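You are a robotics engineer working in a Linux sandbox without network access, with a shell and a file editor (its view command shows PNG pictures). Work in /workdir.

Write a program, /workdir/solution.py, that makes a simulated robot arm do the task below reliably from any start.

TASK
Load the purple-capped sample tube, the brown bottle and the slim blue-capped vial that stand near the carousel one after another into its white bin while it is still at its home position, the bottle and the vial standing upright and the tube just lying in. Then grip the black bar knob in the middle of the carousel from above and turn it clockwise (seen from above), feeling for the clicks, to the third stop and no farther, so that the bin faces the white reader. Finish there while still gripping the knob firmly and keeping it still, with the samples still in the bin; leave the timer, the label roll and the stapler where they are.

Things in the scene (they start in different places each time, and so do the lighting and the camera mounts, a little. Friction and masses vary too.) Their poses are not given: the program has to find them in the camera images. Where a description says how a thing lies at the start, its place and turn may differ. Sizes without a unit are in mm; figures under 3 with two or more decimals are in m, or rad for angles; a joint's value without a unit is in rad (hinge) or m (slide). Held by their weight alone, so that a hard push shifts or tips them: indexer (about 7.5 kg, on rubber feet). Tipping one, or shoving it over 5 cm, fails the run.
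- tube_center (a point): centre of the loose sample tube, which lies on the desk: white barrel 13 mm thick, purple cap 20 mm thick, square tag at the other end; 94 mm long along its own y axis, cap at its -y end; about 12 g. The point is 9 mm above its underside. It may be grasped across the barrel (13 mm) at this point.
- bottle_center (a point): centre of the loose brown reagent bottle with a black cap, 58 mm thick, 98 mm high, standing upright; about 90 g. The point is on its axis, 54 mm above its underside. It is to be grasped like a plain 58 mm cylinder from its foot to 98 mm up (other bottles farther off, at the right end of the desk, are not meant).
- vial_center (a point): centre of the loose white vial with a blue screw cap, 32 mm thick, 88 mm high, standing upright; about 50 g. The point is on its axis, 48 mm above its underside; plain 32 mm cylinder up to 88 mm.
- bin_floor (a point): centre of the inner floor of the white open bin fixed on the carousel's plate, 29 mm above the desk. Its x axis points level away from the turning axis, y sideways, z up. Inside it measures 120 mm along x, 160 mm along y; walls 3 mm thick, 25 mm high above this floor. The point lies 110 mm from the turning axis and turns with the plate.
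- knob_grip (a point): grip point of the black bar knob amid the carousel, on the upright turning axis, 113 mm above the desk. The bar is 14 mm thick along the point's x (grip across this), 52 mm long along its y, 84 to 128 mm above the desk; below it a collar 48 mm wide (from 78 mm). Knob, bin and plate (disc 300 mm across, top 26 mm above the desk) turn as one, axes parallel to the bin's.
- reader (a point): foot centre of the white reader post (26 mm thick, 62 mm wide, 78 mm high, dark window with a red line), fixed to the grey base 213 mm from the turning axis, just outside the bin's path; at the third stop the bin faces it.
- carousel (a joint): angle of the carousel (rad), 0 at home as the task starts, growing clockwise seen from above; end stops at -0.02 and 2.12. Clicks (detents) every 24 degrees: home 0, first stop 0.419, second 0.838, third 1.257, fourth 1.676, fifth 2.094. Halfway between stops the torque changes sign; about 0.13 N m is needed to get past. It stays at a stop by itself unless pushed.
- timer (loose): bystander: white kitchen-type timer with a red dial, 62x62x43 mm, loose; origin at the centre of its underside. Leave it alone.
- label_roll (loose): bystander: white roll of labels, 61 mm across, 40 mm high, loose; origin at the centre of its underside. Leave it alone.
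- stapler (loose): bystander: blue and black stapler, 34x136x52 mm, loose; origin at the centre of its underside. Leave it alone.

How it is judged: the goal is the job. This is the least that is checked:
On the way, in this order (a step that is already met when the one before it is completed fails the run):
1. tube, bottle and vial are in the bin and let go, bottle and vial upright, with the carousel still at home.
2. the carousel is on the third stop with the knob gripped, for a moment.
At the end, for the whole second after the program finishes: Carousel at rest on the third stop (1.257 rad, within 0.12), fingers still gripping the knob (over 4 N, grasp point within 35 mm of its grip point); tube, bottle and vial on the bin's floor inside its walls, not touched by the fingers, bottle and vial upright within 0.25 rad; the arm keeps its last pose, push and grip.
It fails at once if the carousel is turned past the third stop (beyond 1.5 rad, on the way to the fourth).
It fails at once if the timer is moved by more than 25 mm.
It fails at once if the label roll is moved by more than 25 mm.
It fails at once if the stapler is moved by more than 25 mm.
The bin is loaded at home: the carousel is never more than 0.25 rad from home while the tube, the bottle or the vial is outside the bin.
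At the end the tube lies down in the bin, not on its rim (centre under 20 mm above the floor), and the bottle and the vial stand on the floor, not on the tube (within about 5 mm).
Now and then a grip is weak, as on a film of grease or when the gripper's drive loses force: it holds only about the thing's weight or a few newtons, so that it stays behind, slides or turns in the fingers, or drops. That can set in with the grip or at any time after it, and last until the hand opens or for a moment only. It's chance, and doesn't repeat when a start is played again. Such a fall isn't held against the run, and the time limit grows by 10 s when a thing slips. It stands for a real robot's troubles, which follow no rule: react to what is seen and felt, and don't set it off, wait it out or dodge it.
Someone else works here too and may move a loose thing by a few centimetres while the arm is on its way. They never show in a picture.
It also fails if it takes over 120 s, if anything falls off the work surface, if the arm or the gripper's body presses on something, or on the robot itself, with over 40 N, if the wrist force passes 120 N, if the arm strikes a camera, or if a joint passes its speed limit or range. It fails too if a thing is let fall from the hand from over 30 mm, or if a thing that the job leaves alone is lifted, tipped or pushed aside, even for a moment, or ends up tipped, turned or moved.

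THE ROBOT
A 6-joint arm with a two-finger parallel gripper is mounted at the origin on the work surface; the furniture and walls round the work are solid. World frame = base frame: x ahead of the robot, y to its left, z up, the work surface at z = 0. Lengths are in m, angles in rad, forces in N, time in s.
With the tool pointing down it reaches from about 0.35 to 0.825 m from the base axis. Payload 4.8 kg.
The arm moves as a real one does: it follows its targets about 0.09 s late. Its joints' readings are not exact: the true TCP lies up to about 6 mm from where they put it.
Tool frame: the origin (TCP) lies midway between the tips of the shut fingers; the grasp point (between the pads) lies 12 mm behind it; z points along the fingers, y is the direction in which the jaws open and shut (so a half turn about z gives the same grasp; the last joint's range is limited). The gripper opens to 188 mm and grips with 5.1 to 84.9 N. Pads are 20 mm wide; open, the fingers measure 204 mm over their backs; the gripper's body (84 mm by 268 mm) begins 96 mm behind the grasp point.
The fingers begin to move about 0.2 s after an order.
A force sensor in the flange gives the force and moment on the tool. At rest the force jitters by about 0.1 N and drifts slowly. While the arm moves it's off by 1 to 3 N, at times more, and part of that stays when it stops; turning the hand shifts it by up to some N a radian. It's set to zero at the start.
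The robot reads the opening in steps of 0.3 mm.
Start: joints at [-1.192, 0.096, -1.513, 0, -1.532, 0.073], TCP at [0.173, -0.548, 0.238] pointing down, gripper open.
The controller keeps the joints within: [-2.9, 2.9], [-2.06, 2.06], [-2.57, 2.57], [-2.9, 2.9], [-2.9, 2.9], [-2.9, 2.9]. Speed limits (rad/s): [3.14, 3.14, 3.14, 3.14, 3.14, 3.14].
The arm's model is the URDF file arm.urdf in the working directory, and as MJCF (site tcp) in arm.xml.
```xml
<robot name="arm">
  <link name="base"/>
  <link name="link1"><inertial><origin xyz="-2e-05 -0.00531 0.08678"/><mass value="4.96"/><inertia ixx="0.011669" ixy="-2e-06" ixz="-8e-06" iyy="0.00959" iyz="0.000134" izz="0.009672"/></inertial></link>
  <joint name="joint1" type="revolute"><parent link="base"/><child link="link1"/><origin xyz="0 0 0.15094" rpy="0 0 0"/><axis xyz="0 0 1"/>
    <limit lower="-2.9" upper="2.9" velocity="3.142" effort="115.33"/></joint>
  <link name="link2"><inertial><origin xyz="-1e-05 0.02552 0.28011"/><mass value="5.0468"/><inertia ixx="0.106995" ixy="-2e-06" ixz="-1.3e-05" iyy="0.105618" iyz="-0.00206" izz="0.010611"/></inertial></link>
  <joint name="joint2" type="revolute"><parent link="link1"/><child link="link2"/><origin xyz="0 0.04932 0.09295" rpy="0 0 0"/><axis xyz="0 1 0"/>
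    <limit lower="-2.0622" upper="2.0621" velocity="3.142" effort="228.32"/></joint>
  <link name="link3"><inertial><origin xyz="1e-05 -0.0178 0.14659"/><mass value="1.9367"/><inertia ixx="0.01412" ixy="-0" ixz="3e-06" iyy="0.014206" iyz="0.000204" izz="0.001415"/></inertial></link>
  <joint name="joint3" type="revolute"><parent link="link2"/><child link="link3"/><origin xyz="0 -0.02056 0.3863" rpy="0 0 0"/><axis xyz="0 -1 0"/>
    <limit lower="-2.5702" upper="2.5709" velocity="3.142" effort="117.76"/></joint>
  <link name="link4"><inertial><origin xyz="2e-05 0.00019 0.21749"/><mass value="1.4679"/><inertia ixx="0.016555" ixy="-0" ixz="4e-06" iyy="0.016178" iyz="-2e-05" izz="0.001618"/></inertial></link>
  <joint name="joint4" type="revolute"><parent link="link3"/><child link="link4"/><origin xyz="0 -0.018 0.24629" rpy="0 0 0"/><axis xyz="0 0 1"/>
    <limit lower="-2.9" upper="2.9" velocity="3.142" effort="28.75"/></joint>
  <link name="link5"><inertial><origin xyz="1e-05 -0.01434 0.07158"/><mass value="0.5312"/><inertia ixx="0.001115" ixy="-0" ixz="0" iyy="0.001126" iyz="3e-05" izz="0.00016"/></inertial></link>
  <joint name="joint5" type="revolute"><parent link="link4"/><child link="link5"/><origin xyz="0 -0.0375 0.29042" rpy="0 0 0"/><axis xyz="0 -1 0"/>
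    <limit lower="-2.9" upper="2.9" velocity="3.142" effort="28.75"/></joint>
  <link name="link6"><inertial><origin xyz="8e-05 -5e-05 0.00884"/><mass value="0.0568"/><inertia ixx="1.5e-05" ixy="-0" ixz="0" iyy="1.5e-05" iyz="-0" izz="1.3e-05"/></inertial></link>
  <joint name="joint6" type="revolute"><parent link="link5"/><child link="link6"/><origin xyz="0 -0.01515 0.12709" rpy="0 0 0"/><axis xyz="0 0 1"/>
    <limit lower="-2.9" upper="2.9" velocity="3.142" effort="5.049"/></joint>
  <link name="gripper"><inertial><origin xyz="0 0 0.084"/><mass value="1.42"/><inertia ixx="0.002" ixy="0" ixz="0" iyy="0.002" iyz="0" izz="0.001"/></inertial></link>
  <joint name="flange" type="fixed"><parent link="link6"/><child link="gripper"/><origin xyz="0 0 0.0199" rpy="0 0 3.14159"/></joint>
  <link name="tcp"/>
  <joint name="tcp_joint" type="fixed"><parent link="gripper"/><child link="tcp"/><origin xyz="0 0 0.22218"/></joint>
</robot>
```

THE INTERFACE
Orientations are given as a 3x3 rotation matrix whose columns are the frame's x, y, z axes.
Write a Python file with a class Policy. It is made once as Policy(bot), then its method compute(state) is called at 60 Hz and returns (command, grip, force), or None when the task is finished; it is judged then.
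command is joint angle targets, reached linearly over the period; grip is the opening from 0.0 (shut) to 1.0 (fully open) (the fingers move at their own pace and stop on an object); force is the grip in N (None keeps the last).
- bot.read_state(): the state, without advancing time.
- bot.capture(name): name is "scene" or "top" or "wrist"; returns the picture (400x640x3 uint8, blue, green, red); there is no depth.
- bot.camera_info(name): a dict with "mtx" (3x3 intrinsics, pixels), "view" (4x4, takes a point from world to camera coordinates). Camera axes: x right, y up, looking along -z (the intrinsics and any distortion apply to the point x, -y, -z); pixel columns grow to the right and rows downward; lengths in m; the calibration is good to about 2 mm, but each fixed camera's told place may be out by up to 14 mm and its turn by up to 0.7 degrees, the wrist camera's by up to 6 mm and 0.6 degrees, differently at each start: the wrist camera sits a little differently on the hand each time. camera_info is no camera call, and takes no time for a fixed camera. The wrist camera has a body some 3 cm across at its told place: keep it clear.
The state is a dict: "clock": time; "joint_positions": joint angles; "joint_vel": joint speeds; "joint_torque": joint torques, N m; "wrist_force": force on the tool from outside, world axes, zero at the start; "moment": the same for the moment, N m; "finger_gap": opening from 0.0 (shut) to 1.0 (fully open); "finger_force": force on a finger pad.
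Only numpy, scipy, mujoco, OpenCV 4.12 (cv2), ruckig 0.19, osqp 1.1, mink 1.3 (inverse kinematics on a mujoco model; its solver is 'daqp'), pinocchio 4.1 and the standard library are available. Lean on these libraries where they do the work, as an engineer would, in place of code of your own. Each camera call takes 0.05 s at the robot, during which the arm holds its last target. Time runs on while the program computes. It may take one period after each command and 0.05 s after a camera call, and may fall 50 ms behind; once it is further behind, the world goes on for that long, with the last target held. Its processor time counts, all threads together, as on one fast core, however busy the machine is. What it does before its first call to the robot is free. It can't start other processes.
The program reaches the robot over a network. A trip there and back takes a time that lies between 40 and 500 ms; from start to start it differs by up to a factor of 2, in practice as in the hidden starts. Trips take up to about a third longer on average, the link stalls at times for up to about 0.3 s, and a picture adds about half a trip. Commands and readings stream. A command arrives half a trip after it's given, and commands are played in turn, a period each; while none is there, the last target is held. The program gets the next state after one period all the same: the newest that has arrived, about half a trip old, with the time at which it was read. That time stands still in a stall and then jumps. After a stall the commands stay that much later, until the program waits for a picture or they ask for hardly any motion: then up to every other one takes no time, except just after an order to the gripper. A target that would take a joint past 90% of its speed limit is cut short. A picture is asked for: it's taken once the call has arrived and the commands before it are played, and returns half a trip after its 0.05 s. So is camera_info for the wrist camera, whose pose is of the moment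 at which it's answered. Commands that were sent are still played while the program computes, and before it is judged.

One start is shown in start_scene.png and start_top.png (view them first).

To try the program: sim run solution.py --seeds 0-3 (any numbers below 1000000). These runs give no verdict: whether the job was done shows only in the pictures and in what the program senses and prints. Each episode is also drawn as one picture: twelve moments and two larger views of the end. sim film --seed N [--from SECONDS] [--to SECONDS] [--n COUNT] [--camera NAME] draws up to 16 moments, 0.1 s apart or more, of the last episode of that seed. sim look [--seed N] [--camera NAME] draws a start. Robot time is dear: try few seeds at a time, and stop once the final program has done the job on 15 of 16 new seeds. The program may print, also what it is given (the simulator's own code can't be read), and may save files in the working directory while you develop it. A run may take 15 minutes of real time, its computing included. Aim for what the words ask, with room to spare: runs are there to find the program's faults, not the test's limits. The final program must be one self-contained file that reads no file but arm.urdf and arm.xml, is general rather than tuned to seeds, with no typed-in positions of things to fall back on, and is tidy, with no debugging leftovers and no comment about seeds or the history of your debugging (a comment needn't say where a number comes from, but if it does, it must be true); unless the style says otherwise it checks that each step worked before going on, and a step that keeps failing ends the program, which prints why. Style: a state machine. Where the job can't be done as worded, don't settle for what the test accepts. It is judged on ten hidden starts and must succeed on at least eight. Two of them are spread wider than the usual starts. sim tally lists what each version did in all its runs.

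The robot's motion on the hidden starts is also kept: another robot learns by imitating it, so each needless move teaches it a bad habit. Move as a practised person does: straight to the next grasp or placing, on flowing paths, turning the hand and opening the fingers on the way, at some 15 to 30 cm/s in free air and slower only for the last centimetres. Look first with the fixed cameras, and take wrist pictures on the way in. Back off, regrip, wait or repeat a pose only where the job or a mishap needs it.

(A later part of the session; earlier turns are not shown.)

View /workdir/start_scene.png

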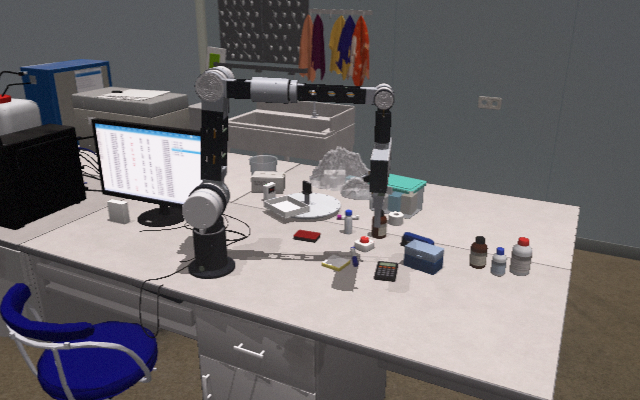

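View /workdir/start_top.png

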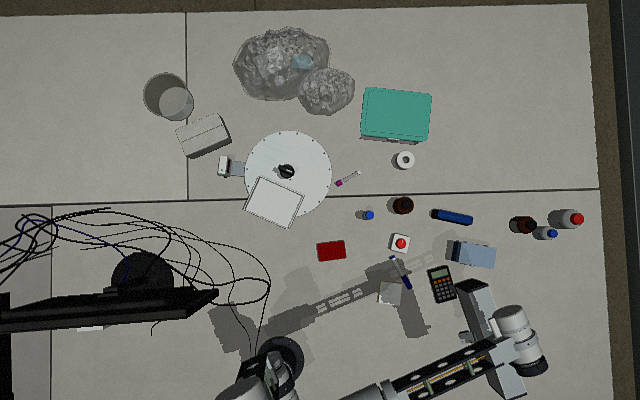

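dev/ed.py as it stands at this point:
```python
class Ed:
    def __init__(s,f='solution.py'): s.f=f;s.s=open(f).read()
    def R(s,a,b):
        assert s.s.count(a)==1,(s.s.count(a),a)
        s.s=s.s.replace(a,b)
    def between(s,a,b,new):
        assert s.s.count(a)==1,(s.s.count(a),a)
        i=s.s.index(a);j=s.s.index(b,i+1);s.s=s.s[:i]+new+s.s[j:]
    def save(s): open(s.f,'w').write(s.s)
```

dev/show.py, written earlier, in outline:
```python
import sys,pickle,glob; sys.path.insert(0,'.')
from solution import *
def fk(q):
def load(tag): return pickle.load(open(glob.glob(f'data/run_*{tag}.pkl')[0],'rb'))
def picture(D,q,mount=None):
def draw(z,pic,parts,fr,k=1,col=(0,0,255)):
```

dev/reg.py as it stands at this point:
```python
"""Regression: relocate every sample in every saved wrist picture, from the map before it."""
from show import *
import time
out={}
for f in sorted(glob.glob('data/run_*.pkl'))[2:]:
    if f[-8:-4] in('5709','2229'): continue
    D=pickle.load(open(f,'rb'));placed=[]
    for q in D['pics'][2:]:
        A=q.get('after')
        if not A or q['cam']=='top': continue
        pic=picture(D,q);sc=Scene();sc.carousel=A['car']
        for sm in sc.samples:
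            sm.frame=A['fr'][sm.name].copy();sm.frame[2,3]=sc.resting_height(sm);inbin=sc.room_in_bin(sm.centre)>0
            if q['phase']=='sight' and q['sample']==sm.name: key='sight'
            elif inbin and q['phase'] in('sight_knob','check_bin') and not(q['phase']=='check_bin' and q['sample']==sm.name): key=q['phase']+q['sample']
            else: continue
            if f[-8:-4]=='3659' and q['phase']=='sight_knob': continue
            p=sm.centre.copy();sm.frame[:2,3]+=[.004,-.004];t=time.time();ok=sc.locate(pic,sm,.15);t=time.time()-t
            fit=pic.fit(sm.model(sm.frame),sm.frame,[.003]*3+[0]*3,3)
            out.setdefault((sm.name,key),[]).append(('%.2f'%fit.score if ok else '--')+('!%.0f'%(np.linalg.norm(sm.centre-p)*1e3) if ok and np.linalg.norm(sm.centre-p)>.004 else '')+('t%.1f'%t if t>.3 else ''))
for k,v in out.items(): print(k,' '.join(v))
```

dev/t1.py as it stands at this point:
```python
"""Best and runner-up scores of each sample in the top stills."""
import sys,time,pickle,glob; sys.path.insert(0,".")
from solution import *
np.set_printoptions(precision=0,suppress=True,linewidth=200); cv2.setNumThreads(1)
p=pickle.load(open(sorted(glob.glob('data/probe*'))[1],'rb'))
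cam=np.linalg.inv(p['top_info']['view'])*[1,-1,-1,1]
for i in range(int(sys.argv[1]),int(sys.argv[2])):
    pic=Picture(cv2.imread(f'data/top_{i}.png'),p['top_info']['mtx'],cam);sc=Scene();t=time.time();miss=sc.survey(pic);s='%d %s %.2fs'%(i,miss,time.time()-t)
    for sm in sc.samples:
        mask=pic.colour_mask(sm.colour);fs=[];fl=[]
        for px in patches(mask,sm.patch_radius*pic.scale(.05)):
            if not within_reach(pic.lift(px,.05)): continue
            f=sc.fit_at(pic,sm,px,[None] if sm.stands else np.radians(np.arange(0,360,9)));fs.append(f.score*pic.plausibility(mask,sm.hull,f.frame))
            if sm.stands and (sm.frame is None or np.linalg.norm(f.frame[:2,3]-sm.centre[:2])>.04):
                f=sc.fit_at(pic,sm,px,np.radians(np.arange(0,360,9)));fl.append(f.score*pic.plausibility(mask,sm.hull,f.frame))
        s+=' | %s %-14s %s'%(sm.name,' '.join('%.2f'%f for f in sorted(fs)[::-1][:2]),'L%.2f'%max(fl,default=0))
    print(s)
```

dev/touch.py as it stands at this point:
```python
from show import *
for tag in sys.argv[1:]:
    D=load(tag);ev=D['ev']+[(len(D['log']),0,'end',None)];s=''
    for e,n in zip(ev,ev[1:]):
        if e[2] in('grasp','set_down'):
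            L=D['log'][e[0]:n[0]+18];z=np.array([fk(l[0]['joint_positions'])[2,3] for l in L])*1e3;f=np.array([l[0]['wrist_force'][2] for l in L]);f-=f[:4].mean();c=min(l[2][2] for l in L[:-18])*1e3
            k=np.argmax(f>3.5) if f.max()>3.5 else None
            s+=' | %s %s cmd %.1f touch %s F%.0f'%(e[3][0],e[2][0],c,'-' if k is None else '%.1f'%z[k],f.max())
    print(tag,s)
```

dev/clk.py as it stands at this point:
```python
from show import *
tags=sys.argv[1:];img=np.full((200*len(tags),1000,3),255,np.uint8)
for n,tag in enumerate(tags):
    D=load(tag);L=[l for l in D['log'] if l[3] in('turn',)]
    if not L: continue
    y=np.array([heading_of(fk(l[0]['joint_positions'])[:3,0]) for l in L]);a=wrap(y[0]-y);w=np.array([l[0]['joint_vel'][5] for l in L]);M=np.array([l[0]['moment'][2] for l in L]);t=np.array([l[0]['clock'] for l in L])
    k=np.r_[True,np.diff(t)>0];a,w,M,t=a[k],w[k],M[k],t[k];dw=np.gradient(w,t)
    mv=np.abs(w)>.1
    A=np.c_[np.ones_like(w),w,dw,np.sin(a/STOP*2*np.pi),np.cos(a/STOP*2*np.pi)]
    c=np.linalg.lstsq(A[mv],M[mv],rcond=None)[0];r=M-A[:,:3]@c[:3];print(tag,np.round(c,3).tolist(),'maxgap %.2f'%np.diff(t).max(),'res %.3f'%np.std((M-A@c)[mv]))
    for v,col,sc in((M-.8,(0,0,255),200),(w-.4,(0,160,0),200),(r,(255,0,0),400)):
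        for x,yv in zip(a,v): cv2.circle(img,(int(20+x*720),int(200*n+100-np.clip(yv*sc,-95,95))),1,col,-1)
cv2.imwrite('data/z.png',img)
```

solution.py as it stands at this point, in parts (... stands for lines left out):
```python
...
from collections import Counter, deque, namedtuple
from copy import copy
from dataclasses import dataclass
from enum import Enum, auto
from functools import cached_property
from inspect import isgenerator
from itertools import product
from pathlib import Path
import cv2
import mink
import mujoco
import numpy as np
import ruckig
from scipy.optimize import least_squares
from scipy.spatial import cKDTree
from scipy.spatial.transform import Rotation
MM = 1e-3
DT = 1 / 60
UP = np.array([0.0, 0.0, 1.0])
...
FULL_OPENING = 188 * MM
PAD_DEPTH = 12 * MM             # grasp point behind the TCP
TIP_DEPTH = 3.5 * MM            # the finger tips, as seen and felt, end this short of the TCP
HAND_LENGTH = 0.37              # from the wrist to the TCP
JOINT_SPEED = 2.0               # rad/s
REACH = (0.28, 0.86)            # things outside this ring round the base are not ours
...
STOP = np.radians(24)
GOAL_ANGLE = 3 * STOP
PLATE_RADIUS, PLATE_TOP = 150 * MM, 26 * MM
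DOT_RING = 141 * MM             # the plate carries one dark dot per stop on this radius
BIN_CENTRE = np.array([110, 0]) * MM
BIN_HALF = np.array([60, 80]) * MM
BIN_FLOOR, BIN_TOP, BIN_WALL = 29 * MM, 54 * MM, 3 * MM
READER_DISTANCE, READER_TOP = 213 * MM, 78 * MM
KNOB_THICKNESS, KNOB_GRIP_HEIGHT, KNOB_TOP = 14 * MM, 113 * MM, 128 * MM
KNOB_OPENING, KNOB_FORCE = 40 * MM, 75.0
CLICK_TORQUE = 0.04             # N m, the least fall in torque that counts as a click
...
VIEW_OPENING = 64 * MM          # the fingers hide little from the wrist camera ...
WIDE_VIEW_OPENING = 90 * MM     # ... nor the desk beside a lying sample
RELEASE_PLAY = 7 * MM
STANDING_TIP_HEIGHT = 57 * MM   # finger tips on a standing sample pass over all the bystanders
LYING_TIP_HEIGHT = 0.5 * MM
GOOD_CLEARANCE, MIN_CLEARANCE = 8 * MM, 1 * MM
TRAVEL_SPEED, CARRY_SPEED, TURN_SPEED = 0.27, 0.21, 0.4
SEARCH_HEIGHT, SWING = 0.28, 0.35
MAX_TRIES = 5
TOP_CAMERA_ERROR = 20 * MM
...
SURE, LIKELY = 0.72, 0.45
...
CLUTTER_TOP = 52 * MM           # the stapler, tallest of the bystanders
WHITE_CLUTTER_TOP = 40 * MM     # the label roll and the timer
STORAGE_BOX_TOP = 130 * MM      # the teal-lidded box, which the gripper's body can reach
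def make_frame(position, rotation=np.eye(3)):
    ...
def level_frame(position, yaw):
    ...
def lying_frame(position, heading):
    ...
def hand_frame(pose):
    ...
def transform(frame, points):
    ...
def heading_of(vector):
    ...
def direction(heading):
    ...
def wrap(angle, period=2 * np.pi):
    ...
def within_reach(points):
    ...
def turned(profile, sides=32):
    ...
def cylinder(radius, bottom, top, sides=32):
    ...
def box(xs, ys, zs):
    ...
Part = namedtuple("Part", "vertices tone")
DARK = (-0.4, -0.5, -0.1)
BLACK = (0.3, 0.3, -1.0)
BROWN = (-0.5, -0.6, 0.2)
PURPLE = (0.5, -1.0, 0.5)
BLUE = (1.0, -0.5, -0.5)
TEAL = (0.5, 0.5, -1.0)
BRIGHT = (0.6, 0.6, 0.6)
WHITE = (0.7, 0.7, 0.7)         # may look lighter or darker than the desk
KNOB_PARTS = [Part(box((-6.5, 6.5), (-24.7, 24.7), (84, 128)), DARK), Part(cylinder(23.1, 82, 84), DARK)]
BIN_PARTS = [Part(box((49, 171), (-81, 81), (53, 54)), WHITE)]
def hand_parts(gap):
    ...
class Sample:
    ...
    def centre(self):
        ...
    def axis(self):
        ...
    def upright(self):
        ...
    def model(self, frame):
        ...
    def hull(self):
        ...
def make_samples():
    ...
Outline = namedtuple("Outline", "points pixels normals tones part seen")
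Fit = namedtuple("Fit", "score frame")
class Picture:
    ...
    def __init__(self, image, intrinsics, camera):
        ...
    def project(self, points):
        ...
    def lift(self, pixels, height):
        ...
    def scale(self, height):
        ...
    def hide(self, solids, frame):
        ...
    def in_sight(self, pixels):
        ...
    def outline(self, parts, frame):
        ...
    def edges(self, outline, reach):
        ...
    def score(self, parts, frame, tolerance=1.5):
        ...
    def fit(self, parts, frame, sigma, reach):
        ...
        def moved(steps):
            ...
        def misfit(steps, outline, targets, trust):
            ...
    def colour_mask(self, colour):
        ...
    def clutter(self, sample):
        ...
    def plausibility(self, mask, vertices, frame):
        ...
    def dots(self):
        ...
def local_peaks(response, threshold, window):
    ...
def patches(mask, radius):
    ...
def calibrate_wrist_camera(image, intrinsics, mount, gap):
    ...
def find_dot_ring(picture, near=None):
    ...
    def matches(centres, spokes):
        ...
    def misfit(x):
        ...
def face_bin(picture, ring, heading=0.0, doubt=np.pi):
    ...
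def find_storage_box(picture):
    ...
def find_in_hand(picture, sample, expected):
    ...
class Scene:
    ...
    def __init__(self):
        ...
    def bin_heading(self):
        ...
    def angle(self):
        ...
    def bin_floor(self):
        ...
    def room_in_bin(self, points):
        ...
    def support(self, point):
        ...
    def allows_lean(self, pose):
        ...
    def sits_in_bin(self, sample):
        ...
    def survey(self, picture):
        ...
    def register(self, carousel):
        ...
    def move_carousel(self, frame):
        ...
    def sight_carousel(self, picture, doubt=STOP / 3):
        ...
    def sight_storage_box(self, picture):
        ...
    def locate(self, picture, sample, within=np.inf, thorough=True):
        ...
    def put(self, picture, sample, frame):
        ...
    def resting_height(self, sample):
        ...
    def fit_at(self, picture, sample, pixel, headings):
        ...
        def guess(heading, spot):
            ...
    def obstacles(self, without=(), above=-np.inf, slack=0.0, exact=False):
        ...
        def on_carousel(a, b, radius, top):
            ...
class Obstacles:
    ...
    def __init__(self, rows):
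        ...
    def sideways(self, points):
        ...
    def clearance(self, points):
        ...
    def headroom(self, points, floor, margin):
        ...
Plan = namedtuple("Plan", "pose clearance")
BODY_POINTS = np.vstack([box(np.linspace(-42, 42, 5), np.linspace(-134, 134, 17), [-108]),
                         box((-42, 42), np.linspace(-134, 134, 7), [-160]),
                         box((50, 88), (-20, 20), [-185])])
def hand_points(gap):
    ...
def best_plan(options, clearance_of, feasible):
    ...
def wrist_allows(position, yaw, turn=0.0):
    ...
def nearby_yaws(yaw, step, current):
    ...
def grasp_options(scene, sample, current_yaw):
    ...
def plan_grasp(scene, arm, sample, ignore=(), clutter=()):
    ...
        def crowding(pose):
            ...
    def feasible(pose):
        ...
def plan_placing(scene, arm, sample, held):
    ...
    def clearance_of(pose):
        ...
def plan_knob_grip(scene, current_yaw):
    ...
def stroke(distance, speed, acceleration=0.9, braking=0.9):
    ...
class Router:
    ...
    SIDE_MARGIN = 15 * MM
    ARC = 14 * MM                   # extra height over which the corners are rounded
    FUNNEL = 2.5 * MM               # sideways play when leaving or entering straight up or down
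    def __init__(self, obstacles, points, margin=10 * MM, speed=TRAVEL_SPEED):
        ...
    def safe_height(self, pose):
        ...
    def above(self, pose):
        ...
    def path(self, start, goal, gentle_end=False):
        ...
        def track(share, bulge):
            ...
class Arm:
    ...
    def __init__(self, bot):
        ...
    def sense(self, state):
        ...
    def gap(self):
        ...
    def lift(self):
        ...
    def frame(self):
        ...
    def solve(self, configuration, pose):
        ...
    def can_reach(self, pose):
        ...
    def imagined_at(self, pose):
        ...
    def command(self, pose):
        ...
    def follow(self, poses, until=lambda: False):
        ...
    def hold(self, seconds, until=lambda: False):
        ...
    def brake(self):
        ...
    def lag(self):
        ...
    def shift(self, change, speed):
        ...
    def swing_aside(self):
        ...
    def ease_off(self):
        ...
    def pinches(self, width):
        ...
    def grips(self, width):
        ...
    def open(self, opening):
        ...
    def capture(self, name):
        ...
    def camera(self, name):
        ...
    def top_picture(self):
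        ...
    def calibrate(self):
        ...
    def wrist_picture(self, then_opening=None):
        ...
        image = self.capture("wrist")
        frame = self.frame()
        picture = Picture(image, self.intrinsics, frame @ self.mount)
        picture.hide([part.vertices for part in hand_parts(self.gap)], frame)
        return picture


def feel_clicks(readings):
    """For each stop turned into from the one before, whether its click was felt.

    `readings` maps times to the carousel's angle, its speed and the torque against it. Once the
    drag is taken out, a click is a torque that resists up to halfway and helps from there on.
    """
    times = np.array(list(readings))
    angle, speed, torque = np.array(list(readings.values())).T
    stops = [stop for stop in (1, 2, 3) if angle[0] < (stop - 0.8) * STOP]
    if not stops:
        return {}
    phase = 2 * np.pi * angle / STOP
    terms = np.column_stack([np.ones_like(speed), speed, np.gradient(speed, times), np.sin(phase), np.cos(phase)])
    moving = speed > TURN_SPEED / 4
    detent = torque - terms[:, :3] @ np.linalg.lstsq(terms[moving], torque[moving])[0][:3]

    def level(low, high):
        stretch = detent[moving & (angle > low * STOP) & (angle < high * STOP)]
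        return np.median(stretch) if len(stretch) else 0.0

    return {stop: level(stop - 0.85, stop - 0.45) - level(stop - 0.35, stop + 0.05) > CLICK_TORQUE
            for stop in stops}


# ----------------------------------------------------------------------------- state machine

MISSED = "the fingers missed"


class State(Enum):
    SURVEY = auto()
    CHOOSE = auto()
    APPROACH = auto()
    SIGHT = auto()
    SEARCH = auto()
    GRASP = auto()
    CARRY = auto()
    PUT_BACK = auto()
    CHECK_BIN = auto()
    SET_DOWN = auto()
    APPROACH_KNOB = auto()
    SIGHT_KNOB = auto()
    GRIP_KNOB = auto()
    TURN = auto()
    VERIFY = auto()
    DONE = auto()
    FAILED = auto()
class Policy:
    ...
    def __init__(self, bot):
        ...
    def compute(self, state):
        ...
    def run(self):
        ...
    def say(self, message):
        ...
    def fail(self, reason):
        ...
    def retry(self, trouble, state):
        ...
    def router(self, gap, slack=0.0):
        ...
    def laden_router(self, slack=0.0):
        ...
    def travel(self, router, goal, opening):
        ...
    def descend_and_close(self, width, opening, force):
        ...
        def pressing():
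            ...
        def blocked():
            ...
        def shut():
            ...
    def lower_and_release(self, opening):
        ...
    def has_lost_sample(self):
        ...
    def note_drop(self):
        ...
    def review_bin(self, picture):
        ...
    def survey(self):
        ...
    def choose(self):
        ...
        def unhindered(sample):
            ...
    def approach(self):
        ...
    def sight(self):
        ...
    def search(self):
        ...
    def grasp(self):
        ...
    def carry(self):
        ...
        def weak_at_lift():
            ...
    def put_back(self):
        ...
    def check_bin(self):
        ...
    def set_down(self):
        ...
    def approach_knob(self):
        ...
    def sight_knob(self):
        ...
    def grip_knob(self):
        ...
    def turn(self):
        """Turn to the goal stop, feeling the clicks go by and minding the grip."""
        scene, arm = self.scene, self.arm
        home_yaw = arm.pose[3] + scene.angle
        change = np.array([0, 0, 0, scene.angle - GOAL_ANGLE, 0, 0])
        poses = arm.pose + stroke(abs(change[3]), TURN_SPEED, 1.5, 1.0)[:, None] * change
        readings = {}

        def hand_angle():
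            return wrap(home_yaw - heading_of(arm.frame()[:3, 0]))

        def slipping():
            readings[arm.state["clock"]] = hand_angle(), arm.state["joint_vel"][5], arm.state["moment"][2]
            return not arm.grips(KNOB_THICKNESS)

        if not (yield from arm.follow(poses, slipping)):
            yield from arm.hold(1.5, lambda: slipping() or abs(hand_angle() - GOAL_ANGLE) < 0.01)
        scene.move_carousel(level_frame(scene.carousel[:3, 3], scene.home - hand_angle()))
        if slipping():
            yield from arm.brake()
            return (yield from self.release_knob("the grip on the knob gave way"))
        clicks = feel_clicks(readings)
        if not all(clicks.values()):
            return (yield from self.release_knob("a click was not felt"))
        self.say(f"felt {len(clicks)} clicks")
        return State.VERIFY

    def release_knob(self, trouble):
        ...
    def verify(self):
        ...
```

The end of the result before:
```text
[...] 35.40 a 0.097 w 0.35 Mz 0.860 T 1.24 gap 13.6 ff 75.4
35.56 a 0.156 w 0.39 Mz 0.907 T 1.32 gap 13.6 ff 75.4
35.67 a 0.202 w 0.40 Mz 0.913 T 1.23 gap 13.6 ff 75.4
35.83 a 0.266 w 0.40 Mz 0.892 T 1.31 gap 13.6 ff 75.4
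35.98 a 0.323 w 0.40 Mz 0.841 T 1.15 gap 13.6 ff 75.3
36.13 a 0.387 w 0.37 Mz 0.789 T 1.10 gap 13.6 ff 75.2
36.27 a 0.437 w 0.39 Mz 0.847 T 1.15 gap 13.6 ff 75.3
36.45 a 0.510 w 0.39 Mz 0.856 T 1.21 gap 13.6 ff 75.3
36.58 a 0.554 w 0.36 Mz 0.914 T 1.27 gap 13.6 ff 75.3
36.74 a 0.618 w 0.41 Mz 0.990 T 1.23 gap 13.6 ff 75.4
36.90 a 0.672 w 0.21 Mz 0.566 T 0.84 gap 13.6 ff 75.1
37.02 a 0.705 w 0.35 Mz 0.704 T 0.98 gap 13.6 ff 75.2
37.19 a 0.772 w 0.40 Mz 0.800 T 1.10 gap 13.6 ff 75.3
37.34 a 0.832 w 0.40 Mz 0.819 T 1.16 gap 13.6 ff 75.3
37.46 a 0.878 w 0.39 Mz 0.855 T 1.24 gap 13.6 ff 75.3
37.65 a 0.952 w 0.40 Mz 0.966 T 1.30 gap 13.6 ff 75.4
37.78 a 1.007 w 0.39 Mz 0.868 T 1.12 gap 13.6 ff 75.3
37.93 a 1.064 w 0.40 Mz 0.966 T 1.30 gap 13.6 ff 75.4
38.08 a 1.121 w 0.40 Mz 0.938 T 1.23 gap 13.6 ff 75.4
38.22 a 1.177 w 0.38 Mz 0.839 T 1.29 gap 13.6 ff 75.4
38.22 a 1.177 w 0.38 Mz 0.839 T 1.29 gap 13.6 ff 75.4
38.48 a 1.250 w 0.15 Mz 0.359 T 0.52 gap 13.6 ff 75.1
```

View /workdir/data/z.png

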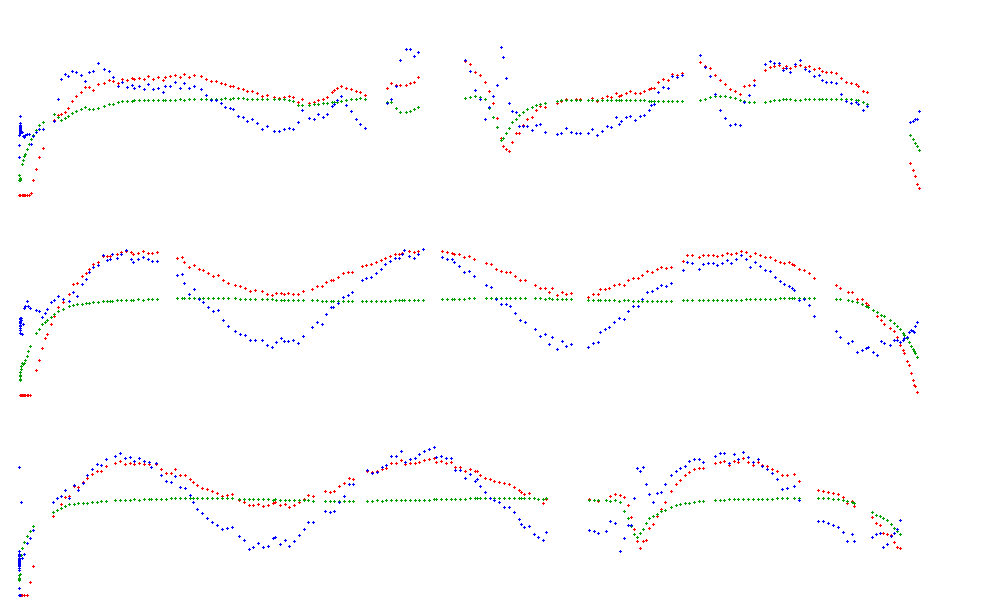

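```bash
cd /workdir && python - <<'E'
import sys; sys.path.insert(0,'dev')
from ed import Ed
e=Ed()
e.between("def feel_clicks(readings):","# ----------------------------------------------------------------------------- state machine",'''def feel_clicks(readings):
    """For each whole step from stop to stop in a turn, whether its click was felt.

    `readings` maps times to the carousel's angle, its speed and the torque against it. Once the
    drag is taken out, a click is a crest of torque followed by a trough.
    """
    angle, speed, torque = np.array(list(readings.values())).T
    steps = np.arange(np.ceil(angle[0] / STOP - 0.2), round(GOAL_ANGLE / STOP))
    if not len(steps):
        return []
    phase = 2 * np.pi * angle / STOP
    drag = np.column_stack([np.ones_like(speed), speed, np.gradient(speed, list(readings))])
    moving = speed > TURN_SPEED / 4
    weights = np.linalg.lstsq(np.column_stack([np.cos(phase), np.sin(phase), drag])[moving], torque[moving])[0]
    detent, crest = torque - drag @ weights[2:], heading_of(weights) / (2 * np.pi)

    def level(place):
        stretch = detent[moving & (np.abs(angle / STOP - place) < 0.15)]
        return np.median(stretch) if len(stretch) else 0.0

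    return [bool(level(step + crest) - level(step + crest + 0.5) > CLICK_TORQUE) for step in steps]


''')
e.R("""        if not all(clicks.values()):
            return (yield from self.release_knob("a click was not felt"))
        self.say(f"felt {len(clicks)} clicks")
""","""        self.say(f"felt {sum(clicks)} of {len(clicks)} clicks")
        if clicks.count(False) > 1:         # one may be lost in a stall of the link
            return (yield from self.release_knob("the clicks were not felt"))
""")
e.save()
E
cat > dev/clk2.py <<'E'
from show import *
import solution
for tag in sys.argv[1:]:
    D=load(tag);L=[l for l in D['log'] if l[3] in('turn',)]
    y0=L[0][2][3];R={l[0]['clock']:(wrap(y0-heading_of(fk(l[0]['joint_positions'])[:3,0])),l[0]['joint_vel'][5],l[0]['moment'][2]) for l in L}
    out=[]
    for th in np.arange(0,.3,.01):
        solution.CLICK_TORQUE=th;out.append(feel_clicks(R))
    solution.CLICK_TORQUE=.04;T=list(R)
    print(tag,np.sum(out,0),Counter(sum(feel_clicks({t:v for t,v in R.items() if not a<t<a+.45})) for a in np.arange(T[0],T[-1],.05)))
E
python dev/clk2.py 5572 6272 7107 3985 0857 9742 0235; python dev/reg.py; (for a in 0 12 24 36; do python dev/t1.py $a $((a+12)) > data/t$a.txt & done; wait); cat data/t0.txt data/t12.txt data/t24.txt data/t36.txt | tr -s ' ' | awk '{print $2,$6}' | sort | head -3;  cat data/t0.txt data/t12.txt data/t24.txt data/t36.txt | tr -s ' ' | cut -d'|' -f3 | sort | head -3; cat data/t0.txt data/t12.txt data/t24.txt data/t36.txt | tr -s ' ' | cut -d'|' -f4 | sort | head -3; sim run dev/wrap.py --seeds 104,108 2>&1 | grep -v drawn | tail -30
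```

```text
5572 [19 21 19] Counter({3: 83, 2: 1})
6272 [19 22 20] Counter({3: 85})
7107 [22 25 22] Counter({3: 80})
3985 [18 20 20] Counter({3: 76})
0857 [20 19 19] Counter({3: 78})
9742 [20 20 20] Counter({3: 77})
0235 [ 9 18  8] Counter({3: 73, 2: 6})
('tube', 'sight') 0.85 0.75 0.76 0.87 0.85 0.81 0.85 0.74 0.85 0.86 0.81 0.82 0.77 0.77 0.81 0.81 0.84 0.81 0.75
('bottle', 'sight') 0.95 0.93 0.88 0.90 0.77 0.91 0.88 -- 0.84!10 0.87 0.92 0.89 0.93 -- -- -- -- 0.93 --t0.4 0.76 0.89 0.89 0.87
('tube', 'check_binbottle') 0.72 0.50!5 0.69 -- 0.40!7 0.71 0.39!5 0.63 -- 0.74 0.75 0.69
('vial', 'sight') 0.90!7 0.95 0.97 0.97 0.97 0.97 0.97 0.97 0.94 0.96 0.96 0.98 0.85 0.78 0.79 0.93 0.98 0.98
('tube', 'check_binvial') 0.69 0.67 0.76 0.74 0.78 0.72 0.76 0.81 -- 0.71 0.73 0.64
('bottle', 'check_binvial') 0.88 0.83 0.83 0.87 0.81 0.91 0.85 0.80 0.87 0.85 0.83 0.62t0.5
('tube', 'sight_knobvial') 0.61 0.61 0.62 0.67 0.66!10 0.58 0.85 0.53!5 -- -- 0.76 0.48
('bottle', 'sight_knobvial') 0.86 0.91 0.80 0.83 0.87 0.88 0.88 0.83 0.88 0.87 0.84 0.76
('vial', 'sight_knobvial') 0.89!5 0.96!5 0.96!5 0.94 0.89!4 0.91 0.94 0.95 0.93 0.93 0.97 0.89
('tube', 'sight_knobbottle') 0.63 0.56!9
('bottle', 'sight_knobbottle') 0.81 0.84!11
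('vial', 'sight_knobbottle') 0.91 0.87!6
[] 0.65
[] 0.67
[] 0.67
 bottle 0.72 0.32 L0.51 
 bottle 0.76 0.31 L0.44 
 bottle 0.82 0.34 L0.50 
 vial 0.79 0.57 L0.71
 vial 0.80 0.59 L0.63
 vial 0.82 0.56 L0.67
seed 104: ran (40.45 s, 1.12 s of it while the program computed)
  peaks (forces smoothed over 0.04 s; joint_speed as a share of its limit): {'wrist_N': 9.29, 'joint_speed': 0.58}
  printed:
    [ 11.8 s] the tube is set down in the bin
    [ 22.1 s] the bottle is set down in the bin
    [ 30.5 s] the vial is set down in the bin
    [ 38.3 s] felt 3 of 3 clicks
    [ 38.8 s] done: the carousel is seen to be at 1.26 rad
    saved 1799225714070
seed 108: ran (41.35 s, 1.56 s of it while the program computed)
  peaks (forces smoothed over 0.04 s; joint_speed as a share of its limit): {'wrist_N': 12.1, 'joint_speed': 0.56}; upsets: ['tube was moved 27 mm at 2.8 s']
  printed:
    [ 10.4 s] the tube is set down in the bin
    [ 19.8 s] the bottle is set down in the bin
    [ 30.7 s] the vial is set down in the bin
    [ 39.0 s] felt 2 of 3 clicks
    [ 39.7 s] done: the carousel is seen to be at 1.26 rad
    saved 1799225712020
2 run
```

```bash
cd /workdir && python dev/touch.py 4070 2020; python dev/show.py 2020 3.0 6.2 6 | cut -c1-160; python dev/show.py 2020 34.5 39.2 14 | cut -c1-160;  python dev/clk.py 2020 4070; cp data/z.png data/za.png; python dev/show.py 4070 | head -3; python dev/show.py 2020 | head -1; python - <<'E'
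import cv2,numpy as np
z=cv2.imread('/workdir/data/z.png');a=cv2.imread('/workdir/data/za.png');cv2.imwrite('/workdir/data/z.png',np.vstack([z,np.pad(a,((0,0),(0,920),(0,0)))]))
E
```

View /workdir/data/z.png

```text
4070  | t g cmd 1.5 touch - F2 | t s cmd 34.2 touch 35.9 F7 | b g cmd 53.5 touch - F2 | b s cmd 81.9 touch 84.5 F11 | v g cmd 53.5 touch - F1 | v s cmd 82.3 touch 84.7 F8
2020  | t g cmd -3.0 touch - F2 | t s cmd 30.2 touch - F2 | b g cmd 53.5 touch - F2 | b s cmd 83.1 touch 86.9 F13 | v g cmd 53.5 touch - F2 | v s cmd 82.7 touch 86.0 F13
3.08 approach [ 437.3 -331.7   88.6] [ 363.1 -395.5  146. ] F [-0.7 -1.1 -0.3] M [ 0.3  0.9 -0.3] g 90.0 90.0 0.0
3.17 approach [ 447.5 -323.3   77.5] [ 382.3 -379.7  133.4] F [-1.4 -1.1  0.3] M [-0.7  1.4 -0.8] g 90.0 90.0 0.0
3.30 approach [ 451.2 -320.2   72.9] [ 408.5 -358.   116.1] F [-0.1 -0.8 -1.1] M [-6.2 -9.6 -0.7] g 90.0 90.0 0.0
3.36 sight [ 451.5 -319.9   72.5] [ 417.8 -347.6  110.9] F [ 6.1  9.6 -1.6] M [100.5 -71.4   1.6] g 90.0 90.0 0.0
3.44 sight [ 451.5 -319.9   72.5] [ 421.6 -344.5  103.9] F [-4.9 -2.3  1.7] M [-16.1  36.8  -2.1] g 90.0 90.0 0.0
4.09 grasp [ 451.5 -320.1   72.5] [ 452.4 -319.3   72.8] F [-0.5 -0.4  0.1] M [ 0.6  0.2 -0.4] g 28.0 69.7 0.0
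4.19 grasp [ 450.9 -321.6   72.5] [ 452.3 -319.3   72.7] F [-0.7 -0.2  0.1] M [ 0.5  0.8 -0.9] g 28.0 45.9 0.0
4.28 grasp [ 449.3 -325.6   72.5] [ 452.2 -319.3   72.6] F [-0.5 -0.2  0. ] M [ 0.6 -0.6  0.5] g 28.0 31.0 0.0
4.38 grasp [ 447.2 -330.8   70.4] [ 452.2 -319.3   72.6] F [-0.5 -0.6 -0.3] M [-0.9  0.2  0.5] g 28.0 28.5 0.0
4.45 grasp [ 445.4 -335.5   61.6] [ 452.1 -319.4   72.5] F [-0.8 -0.3  0.4] M [ 1.  -0.3  0.7] g 28.0 28.2 0.0
4.53 grasp [ 444.4 -338.1   47.3] [ 451.5 -320.1   72.2] F [-0.4 -0.1 -0.1] M [ 1.6 -1.5 -0.4] g 28.0 27.9 0.0
4.63 grasp [ 444.1 -338.7   32.8] [ 449.1 -322.9   71. ] F [-0.2 -0.3  0.1] M [ 1.6 -1.2  0.4] g 28.0 27.9 0.0
4.71 grasp [ 444.1 -338.7   20.7] [ 446.4 -325.9   69.5] F [-0.7 -0.5  0.1] M [1.8 1.2 1.2] g 28.0 27.9 0.0
4.88 grasp [ 444.1 -338.7   11. ] [ 444.1 -334.9   60.8] F [-1.5 -0.1  0.1] M [-0.6  3.2  0. ] g 28.0 27.9 0.0
4.97 grasp [ 444.1 -338.7    3.9] [ 446.  -340.2   49.7] F [-0.  -1.5 -1.6] M [ -6.2 -11.1  -0.7] g 28.0 27.9 0.0
5.09 grasp [ 444.1 -338.7   -0.7] [ 443.8 -342.2   34.1] F [-0.4 -0.7 -0.2] M [-2.7  1.1 -0.3] g 28.0 27.9 0.0
5.17 grasp [ 444.1 -338.7   -2.8] [ 442.6 -342.3   24.3] F [-0.4 -0.7 -0.3] M [-0.7  2.3 -0.7] g 28.0 27.9 0.0
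5.30 grasp [ 444.1 -338.7   -3. ] [ 442.2 -341.9   10.8] F [-0.6 -0.8  0. ] M [-1.6  0.3 -0.1] g 0.0 27.9 0.0
5.38 grasp [ 444.1 -338.7   -3. ] [ 442.5 -341.2    5.3] F [-1.2 -0.   0.2] M [ 1.   2.2 -1.2] g 0.0 27.9 0.0
5.49 grasp [ 444.1 -338.7   -3. ] [ 443.2 -340.2   -0.4] F [-0.8 -0.9 -0.4] M [ 1.2 -0.5  0. ] g 0.0 27.9 0.0
5.58 grasp [ 444.1 -338.7   -3. ] [ 443.6 -339.6   -2.5] F [-1.  -0.5  0.2] M [-1.2  0.6 -0.5] g 0.0 27.9 0.0
5.67 grasp [ 444.1 -338.7   -3. ] [ 444.  -339.3   -2.8] F [-1.  -0.7 -0.2] M [-0.2  0.9  0.7] g 0.0 27.9 0.0
5.77 grasp [ 444.1 -338.7   -3. ] [ 444.2 -339.    -2.8] F [-1.1 -0.8 -0.1] M [-0.2  1.3 -0.7] g 0.0 27.9 0.0
5.89 carry [ 444.1 -338.7   -3. ] [ 444.3 -338.9   -2.8] F [-0.9 -1.   0. ] M [-1.3  0.5 -1.1] g 0.0 12.7 11.7
5.97 carry [ 444.1 -338.7   -1.6] [ 444.3 -338.9   -2.8] F [-1.2 -0.7 -0.2] M [-1.9  2.  -0.8] g 0.0 12.7 12.0
6.08 carry [ 444.1 -338.7    6. ] [ 444.3 -338.8   -2.8] F [-1.1 -0.6  0.1] M [-1.2  1.4  0.2] g 0.0 12.7 12.0
6.20 carry [ 444.1 -338.7   20.6] [ 444.3 -338.8   -2.8] F [-0.7 -0.5 -0.3] M [-1.3  1.9  0.4] g 0.0 12.7 12.0
34.73 grip_knob [559.6 -80.1 101. ] [559.8 -80.2 101.2] F [-1.6 -2.4 -0.4] M [-2.7  3.4 -1.3] g 0.0 39.9 0.0
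34.87 grip_knob [559.6 -80.1 101. ] [559.8 -80.2 101.2] F [-2.  -2.1 -0.4] M [-3.4  3.5 -2.4] g 0.0 17.7 0.0
35.16 turn [559.6 -80.1 101. ] [560.7 -80.7 101.2] F [ 1.9 -2.6 -0.9] M [  2.7 -37.5  -3.1] g 0.0 13.6 75.0
35.42 turn [559.6 -80.1 101. ] [560.7 -80.8 101.2] F [ 2.3 -2.6 -0.4] M [  3.7 -46.1   0.7] g 0.0 13.6 75.0
35.66 turn [559.6 -80.1 101. ] [560.7 -80.8 101.2] F [ 3.7 -4.1 -1.1] M [-34.9 -71.8  51.4] g 0.0 13.6 75.2
35.88 turn [559.6 -80.1 101. ] [560.1 -80.7 101.2] F [ 2.  -3.9  0.9] M [-38.5 -40.3  71. ] g 0.0 13.6 75.3
36.11 turn [559.6 -80.1 101. ] [559.5 -80.5 101.2] F [ 0.1 -4.   0.6] M [-40.3 -18.3  82.1] g 0.0 13.6 75.3
36.30 turn [559.6 -80.1 101. ] [559.4 -80.6 101.2] F [ 0.5 -3.7  0.5] M [-50.3 -24.8  91.1] g 0.0 13.6 75.4
36.58 turn [559.6 -80.1 101. ] [559.5 -80.7 101.2] F [ 1.6 -3.8 -0.3] M [-59.7 -47.1  71.8] g 0.0 13.6 75.2
36.82 turn [559.6 -80.1 101. ] [559.6 -80.8 101.2] F [ 2.  -3.3 -0.8] M [-63.5 -64.5  83.6] g 0.0 13.6 75.3
37.02 turn [559.6 -80.1 101. ] [559.6 -80.9 101.2] F [ 2.2 -3.3 -1.2] M [-66.  -73.9  78.6] g 0.0 13.6 75.2
37.29 turn [559.6 -80.1 101. ] [559.4 -80.9 101.2] F [ 0.9 -2.6  0.9] M [-56.1 -39.9  98.3] g 0.0 13.6 75.5
37.48 turn [559.6 -80.1 101. ] [559.4 -81.1 101.2] F [ 1.2 -2.9  0.4] M [-55.6 -47.9  92.8] g 0.0 13.6 75.4
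37.74 turn [559.6 -80.1 101. ] [559.5 -81.2 101.2] F [ 2.6 -2.9  0.1] M [-64.1 -60.5  82.8] g 0.0 13.6 75.3
37.98 turn [559.6 -80.1 101. ] [559.5 -81.4 101.2] F [ 2.2 -3.  -0.6] M [-66.9 -64.7  88.2] g 0.0 13.6 75.3
38.19 turn [559.6 -80.1 101. ] [559.3 -81.4 101.2] F [ 1.4 -2.   0.2] M [-62.6 -34.4  94.3] g 0.0 13.6 75.4
38.41 turn [559.6 -80.1 101. ] [559.3 -81.6 101.2] F [ 1.1 -3.3 -0.5] M [-85.1 -32.8 102.7] g 0.0 13.6 75.5
38.69 turn [559.6 -80.1 101. ] [559.3 -81.7 101.2] F [ 1.1 -2.2 -0.3] M [-84.9 -32.3  65.5] g 0.0 13.6 75.2
38.88 turn [559.6 -80.1 101. ] [559.3 -81.8 101.2] F [ 1.6 -1.9 -0.3] M [-87.5 -30.5  52.5] g 0.0 13.6 75.2
39.12 verify [559.6 -80.1 101. ] [559.3 -81.8 101.2] F [ 1.7 -2.1  1.7] M [-105.8  -30.1    6.8] g 0.0 13.6 75.2
2020 [0.121, 1.876, -0.032, -0.007, -0.066] maxgap 0.19 res 0.059
4070 [0.076, 2.013, -0.043, 0.065, -0.071] maxgap 0.08 res 0.038
0.0:survey 1.3:choose 1.3:approach 3.9:sight 4.4:grasp 6.6:carry 9.5:check_bin 10.1:set_down 11.8:choose 11.8:approach 14.1:sight 14.7:grasp 16.2:carry 19.5:check_bin 20.0:set_down 22.1:choose 22.1:approach 23.9:sight 24.4:grasp 25.9:carry 28.0:check_bin 28.6:set_down 30.5:choose 30.5:approach_knob 32.2:sight_knob 32.8:grip_knob 34.4:turn 38.3:verify
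4.4 sight desk 0.0 [532.7  33.4] 146.1  t [ 648.6 -256.     9. ] 0.80 b [ 487.9 -370.3   49. ] 0.05 v [ 450.6 -153.6   44. ] 0.09
10.1 check_bin desk 0.0 [548.6  29.5] 146.1  t [413.4  54.8 118.6] 0.47 b [ 503.8 -374.1   49. ] 0.00 v [ 466.5 -157.5   44. ] 0.00
0.0:survey 1.5:choose 1.5:approach 3.4:sight 4.0:grasp 5.9:carry 8.2:check_bin 8.8:set_down 10.4:choose 10.4:approach 12.4:sight 13.1:grasp 14.7:carry 17.4:check_bin 18.0:set_down 19.8:choose 19.8:approach 22.4:sight 23.1:grasp 24.7:carry 27.9:check_bin 28.6:set_down 30.7:choose 30.7:approach_knob 32.5:sight_knob 33.1:grip_knob 34.9:turn 39.0:verify
```

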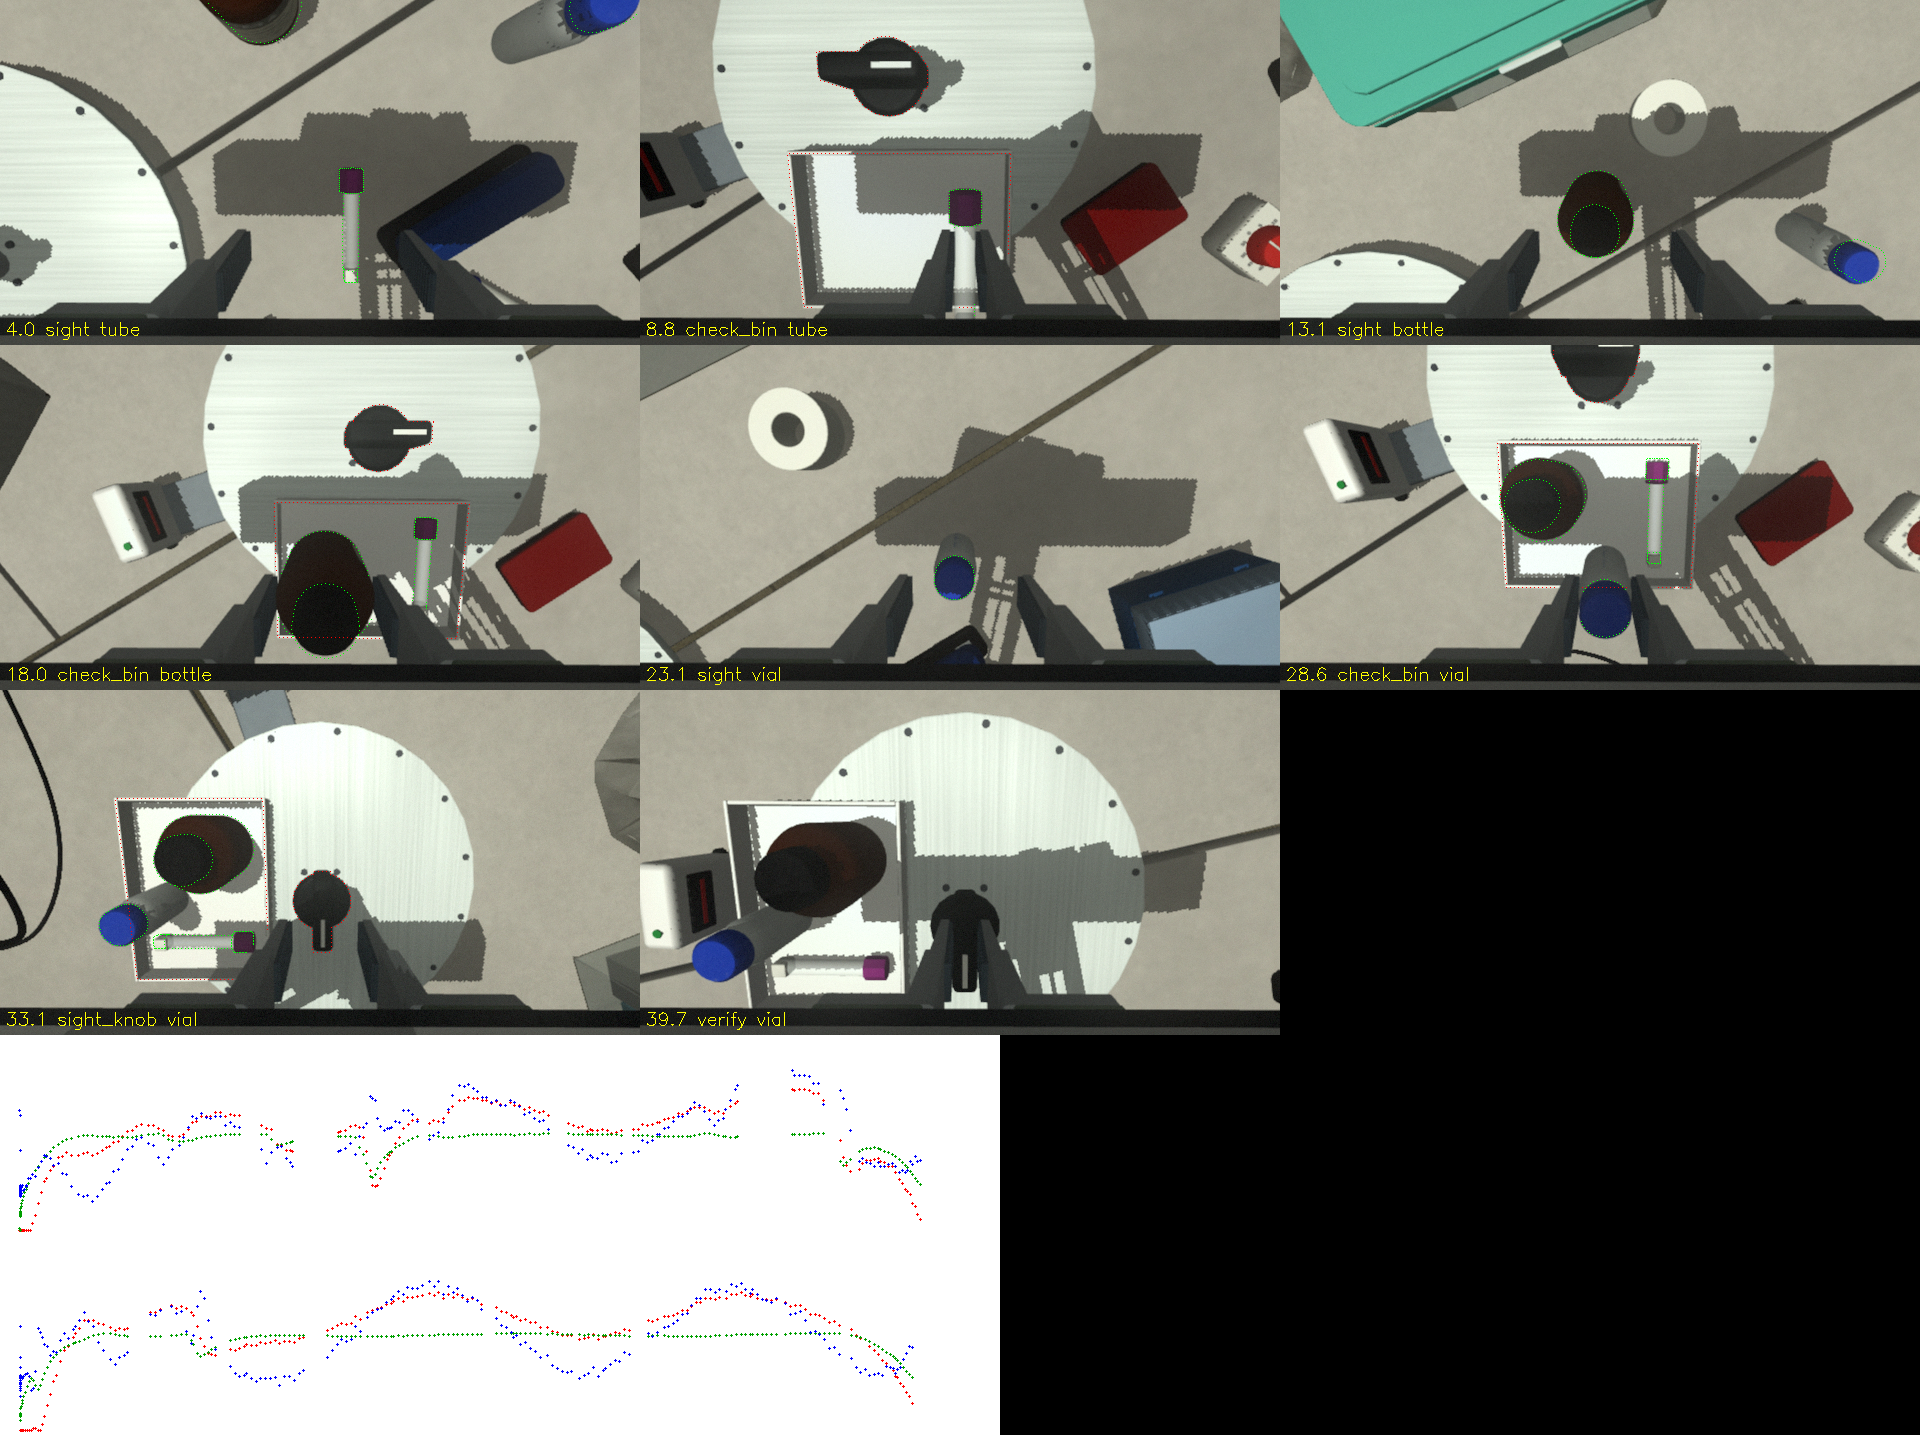

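```bash
cd /workdir && cat > dev/led.py <<'E'
from show import *
for f in sorted(glob.glob('data/run_*.pkl'))[2:]:
    D=pickle.load(open(f,'rb'));s=f[-8:-4];last=None
    for q in D['pics'][2:]:
        if q['phase'] in('check_bin','verify') and last is not None:
            pic=picture(D,q);sc=Scene();sc.carousel=last.copy();sc.registered=True
            if q['phase']=='verify': sc.carousel=level_frame(last[:3,3],heading_of(fk(q['st']['joint_positions'])[:3,0])+np.pi/2)
            if not sc.sight_carousel(pic): continue
            b,g,r=cv2.split(pic.image);m=((g-np.maximum(b,r))/(pic.grey+20)>.2)&(g>.4*pic.brightness)
            P=pic.lift(np.argwhere(m)[:,::-1].astype(float),.078)-sc.carousel[:3,3];P=P[np.abs(np.hypot(P[:,0],P[:,1])-.215)<.025]
            if len(P)>15: p=np.median(P,0);s+=' %s %.3f (rel %.3f r%.0f)'%(q['phase'][0],heading_of(p),wrap(heading_of(p)-sc.bin_heading),np.hypot(*p[:2])*1e3)
        if q.get('after'): last=q['after']['car']
    print(s)
E
python dev/led.py
```

```text
5374 c 1.371 (rel -1.172 r210) c 1.371 (rel -1.177 r211) v 1.368 (rel 0.069 r211)
6720 c 1.561 (rel -1.172 r210) c 1.560 (rel -1.175 r211) v 1.559 (rel 0.067 r209)
7385 c 1.477 (rel -1.171 r210) c 1.478 (rel -1.170 r212) v 1.478 (rel 0.072 r210)
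2229
5572 c 1.369 (rel -1.172 r210) c 1.368 (rel -1.173 r211) v 1.358 (rel 0.075 r211)
6272 c 1.528 (rel -1.172 r209) c 1.527 (rel -1.170 r211) v 1.521 (rel 0.076 r210)
7107 c 1.414 (rel -1.171 r211) c 1.414 (rel -1.170 r211) v 1.412 (rel 0.088 r210)
3659 c 1.528 (rel -1.172 r211) c 1.528 (rel -1.174 r211) v 1.523 (rel 0.082 r210)
3985 c 1.524 (rel -1.171 r210) c 1.524 (rel -1.174 r210) v 1.520 (rel 0.082 r209)
5709
0993
0857 v 1.389 (rel 0.083 r211)
0196 c 1.432 (rel -1.176 r210) c 1.434 (rel -1.176 r211) v 1.430 (rel 0.079 r210)
9742 c 1.534 (rel -1.171 r211) c 1.532 (rel -1.174 r212) v 1.533 (rel 0.081 r211)
4144
0235 c 1.429 (rel -1.172 r211) c 1.428 (rel -1.174 r211) v 1.380 (rel 0.046 r211)
2020 c 1.429 (rel -1.173 r210) c 1.428 (rel -1.176 r211) v 1.372 (rel 0.038 r211)
4070 c 1.379 (rel -1.171 r211) c 1.379 (rel -1.174 r211) v 1.364 (rel 0.072 r211)
```

```bash
cd /workdir && python - <<'E'
import sys; sys.path.insert(0,'dev')
from ed import Ed
e=Ed()
e.R("TRAVEL_SPEED, CARRY_SPEED, TURN_SPEED = 0.27, 0.21, 0.4\n","TRAVEL_SPEED, CARRY_SPEED = 0.27, 0.21\nTURN_SPEED = 0.27               # rad/s; the drag of a faster turn can twist the base on its feet\n")
e.R("READER_DISTANCE, READER_TOP = 213 * MM, 78 * MM\n","READER_DISTANCE, READER_TOP = 213 * MM, 78 * MM\nREADER_LAMP = np.array([210, 17.7, 78]) * MM    # the green lamp on the reader, with the bin facing it\n")
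e.R("""        else:                       # teal
""","""        elif colour == "green":
            excess, threshold = green - np.maximum(red, blue), 0.2
        else:                       # teal
""")
e.R("""        if not any(sample.loaded for sample in self.samples):
            self.home = self.bin_heading        # nothing has touched it yet
        return True
""",'''        if not self.sight_reader(picture) and not any(sample.loaded for sample in self.samples):
            self.home = self.bin_heading        # nothing has touched it yet
        return True

    def sight_reader(self, picture):
        """Take the home heading from the reader, which turns with the base if that slips; False if unseen."""
        axis = self.carousel[:3, 3]
        pixels = patches(picture.colour_mask("green"), 3 * MM * picture.scale(READER_TOP))
        for lamp in picture.lift(pixels, READER_TOP) - axis:
            slip = wrap(heading_of(lamp) - heading_of(READER_LAMP) + GOAL_ANGLE - self.home)
            if abs(slip) < STOP and abs(np.linalg.norm(lamp) - np.linalg.norm(READER_LAMP)) < 6 * MM:
                self.home += slip
                return True
        return False
''')
e.R("""        self.say(f"felt {sum(clicks)} of {len(clicks)} clicks")
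""","""        if clicks:
            self.say(f"felt {sum(clicks)} of {len(clicks)} clicks")
""")
e.R("abs(scene.angle - GOAL_ANGLE) > 0.05","abs(scene.angle - GOAL_ANGLE) > 0.04")
e.save()
E
cat > dev/led2.py <<'E'
from show import *
for f in sorted(glob.glob('data/run_*.pkl'))[2:]:
    D=pickle.load(open(f,'rb'));s=f[-8:-4];last=None;home=None
    for q in D['pics'][2:]:
        if q['phase'] in('check_bin','verify','sight_knob') and last is not None:
            pic=picture(D,q);sc=Scene();sc.survey(picture(D,D['pics'][0]));sc.samples[0].loaded=True;sc.carousel=last.copy();sc.registered=True;h=sc.home
            if q['phase']=='verify': sc.carousel=level_frame(last[:3,3],heading_of(fk(q['st']['joint_positions'])[:3,0])+np.pi/2)
            if sc.sight_carousel(pic): s+=' %s %s'%(q['phase'][0],'%.3f'%sc.angle if sc.home!=h else '-')
        if q.get('after'): last=q['after']['car']
    print(s)
E
python dev/led2.py
```

```text
5374 c - c 0.001 c -0.004 s - v 1.242
6720 c - c -0.000 c -0.003 s - v -
7385 c - c 0.001 c 0.003 s - v 1.244
2229
5572 c - c 0.001 c -0.001 s - s - v 1.248
6272 c - c 0.001 c 0.003 s - s - v 1.247
7107 c - c 0.001 c 0.003 s - v 1.260
3659 c - c 0.002 c -0.002 s - s 0.824 v 1.254
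3985 c - c 0.001 c -0.001 s - v 1.255
5709 c -
0993 c -
0857 c - c - c 0.021 s - v 1.256
0196 c - c -0.003 c -0.004 s - s 0.030 v 1.251
9742 c - c 0.002 c -0.001 s - v 1.254
4144
0235 c - c -0.000 c -0.001 s - v 1.218
2020 c - c 0.000 c -0.004 s - v 1.210
4070 c - c 0.001 c -0.001 s - v 1.245
```

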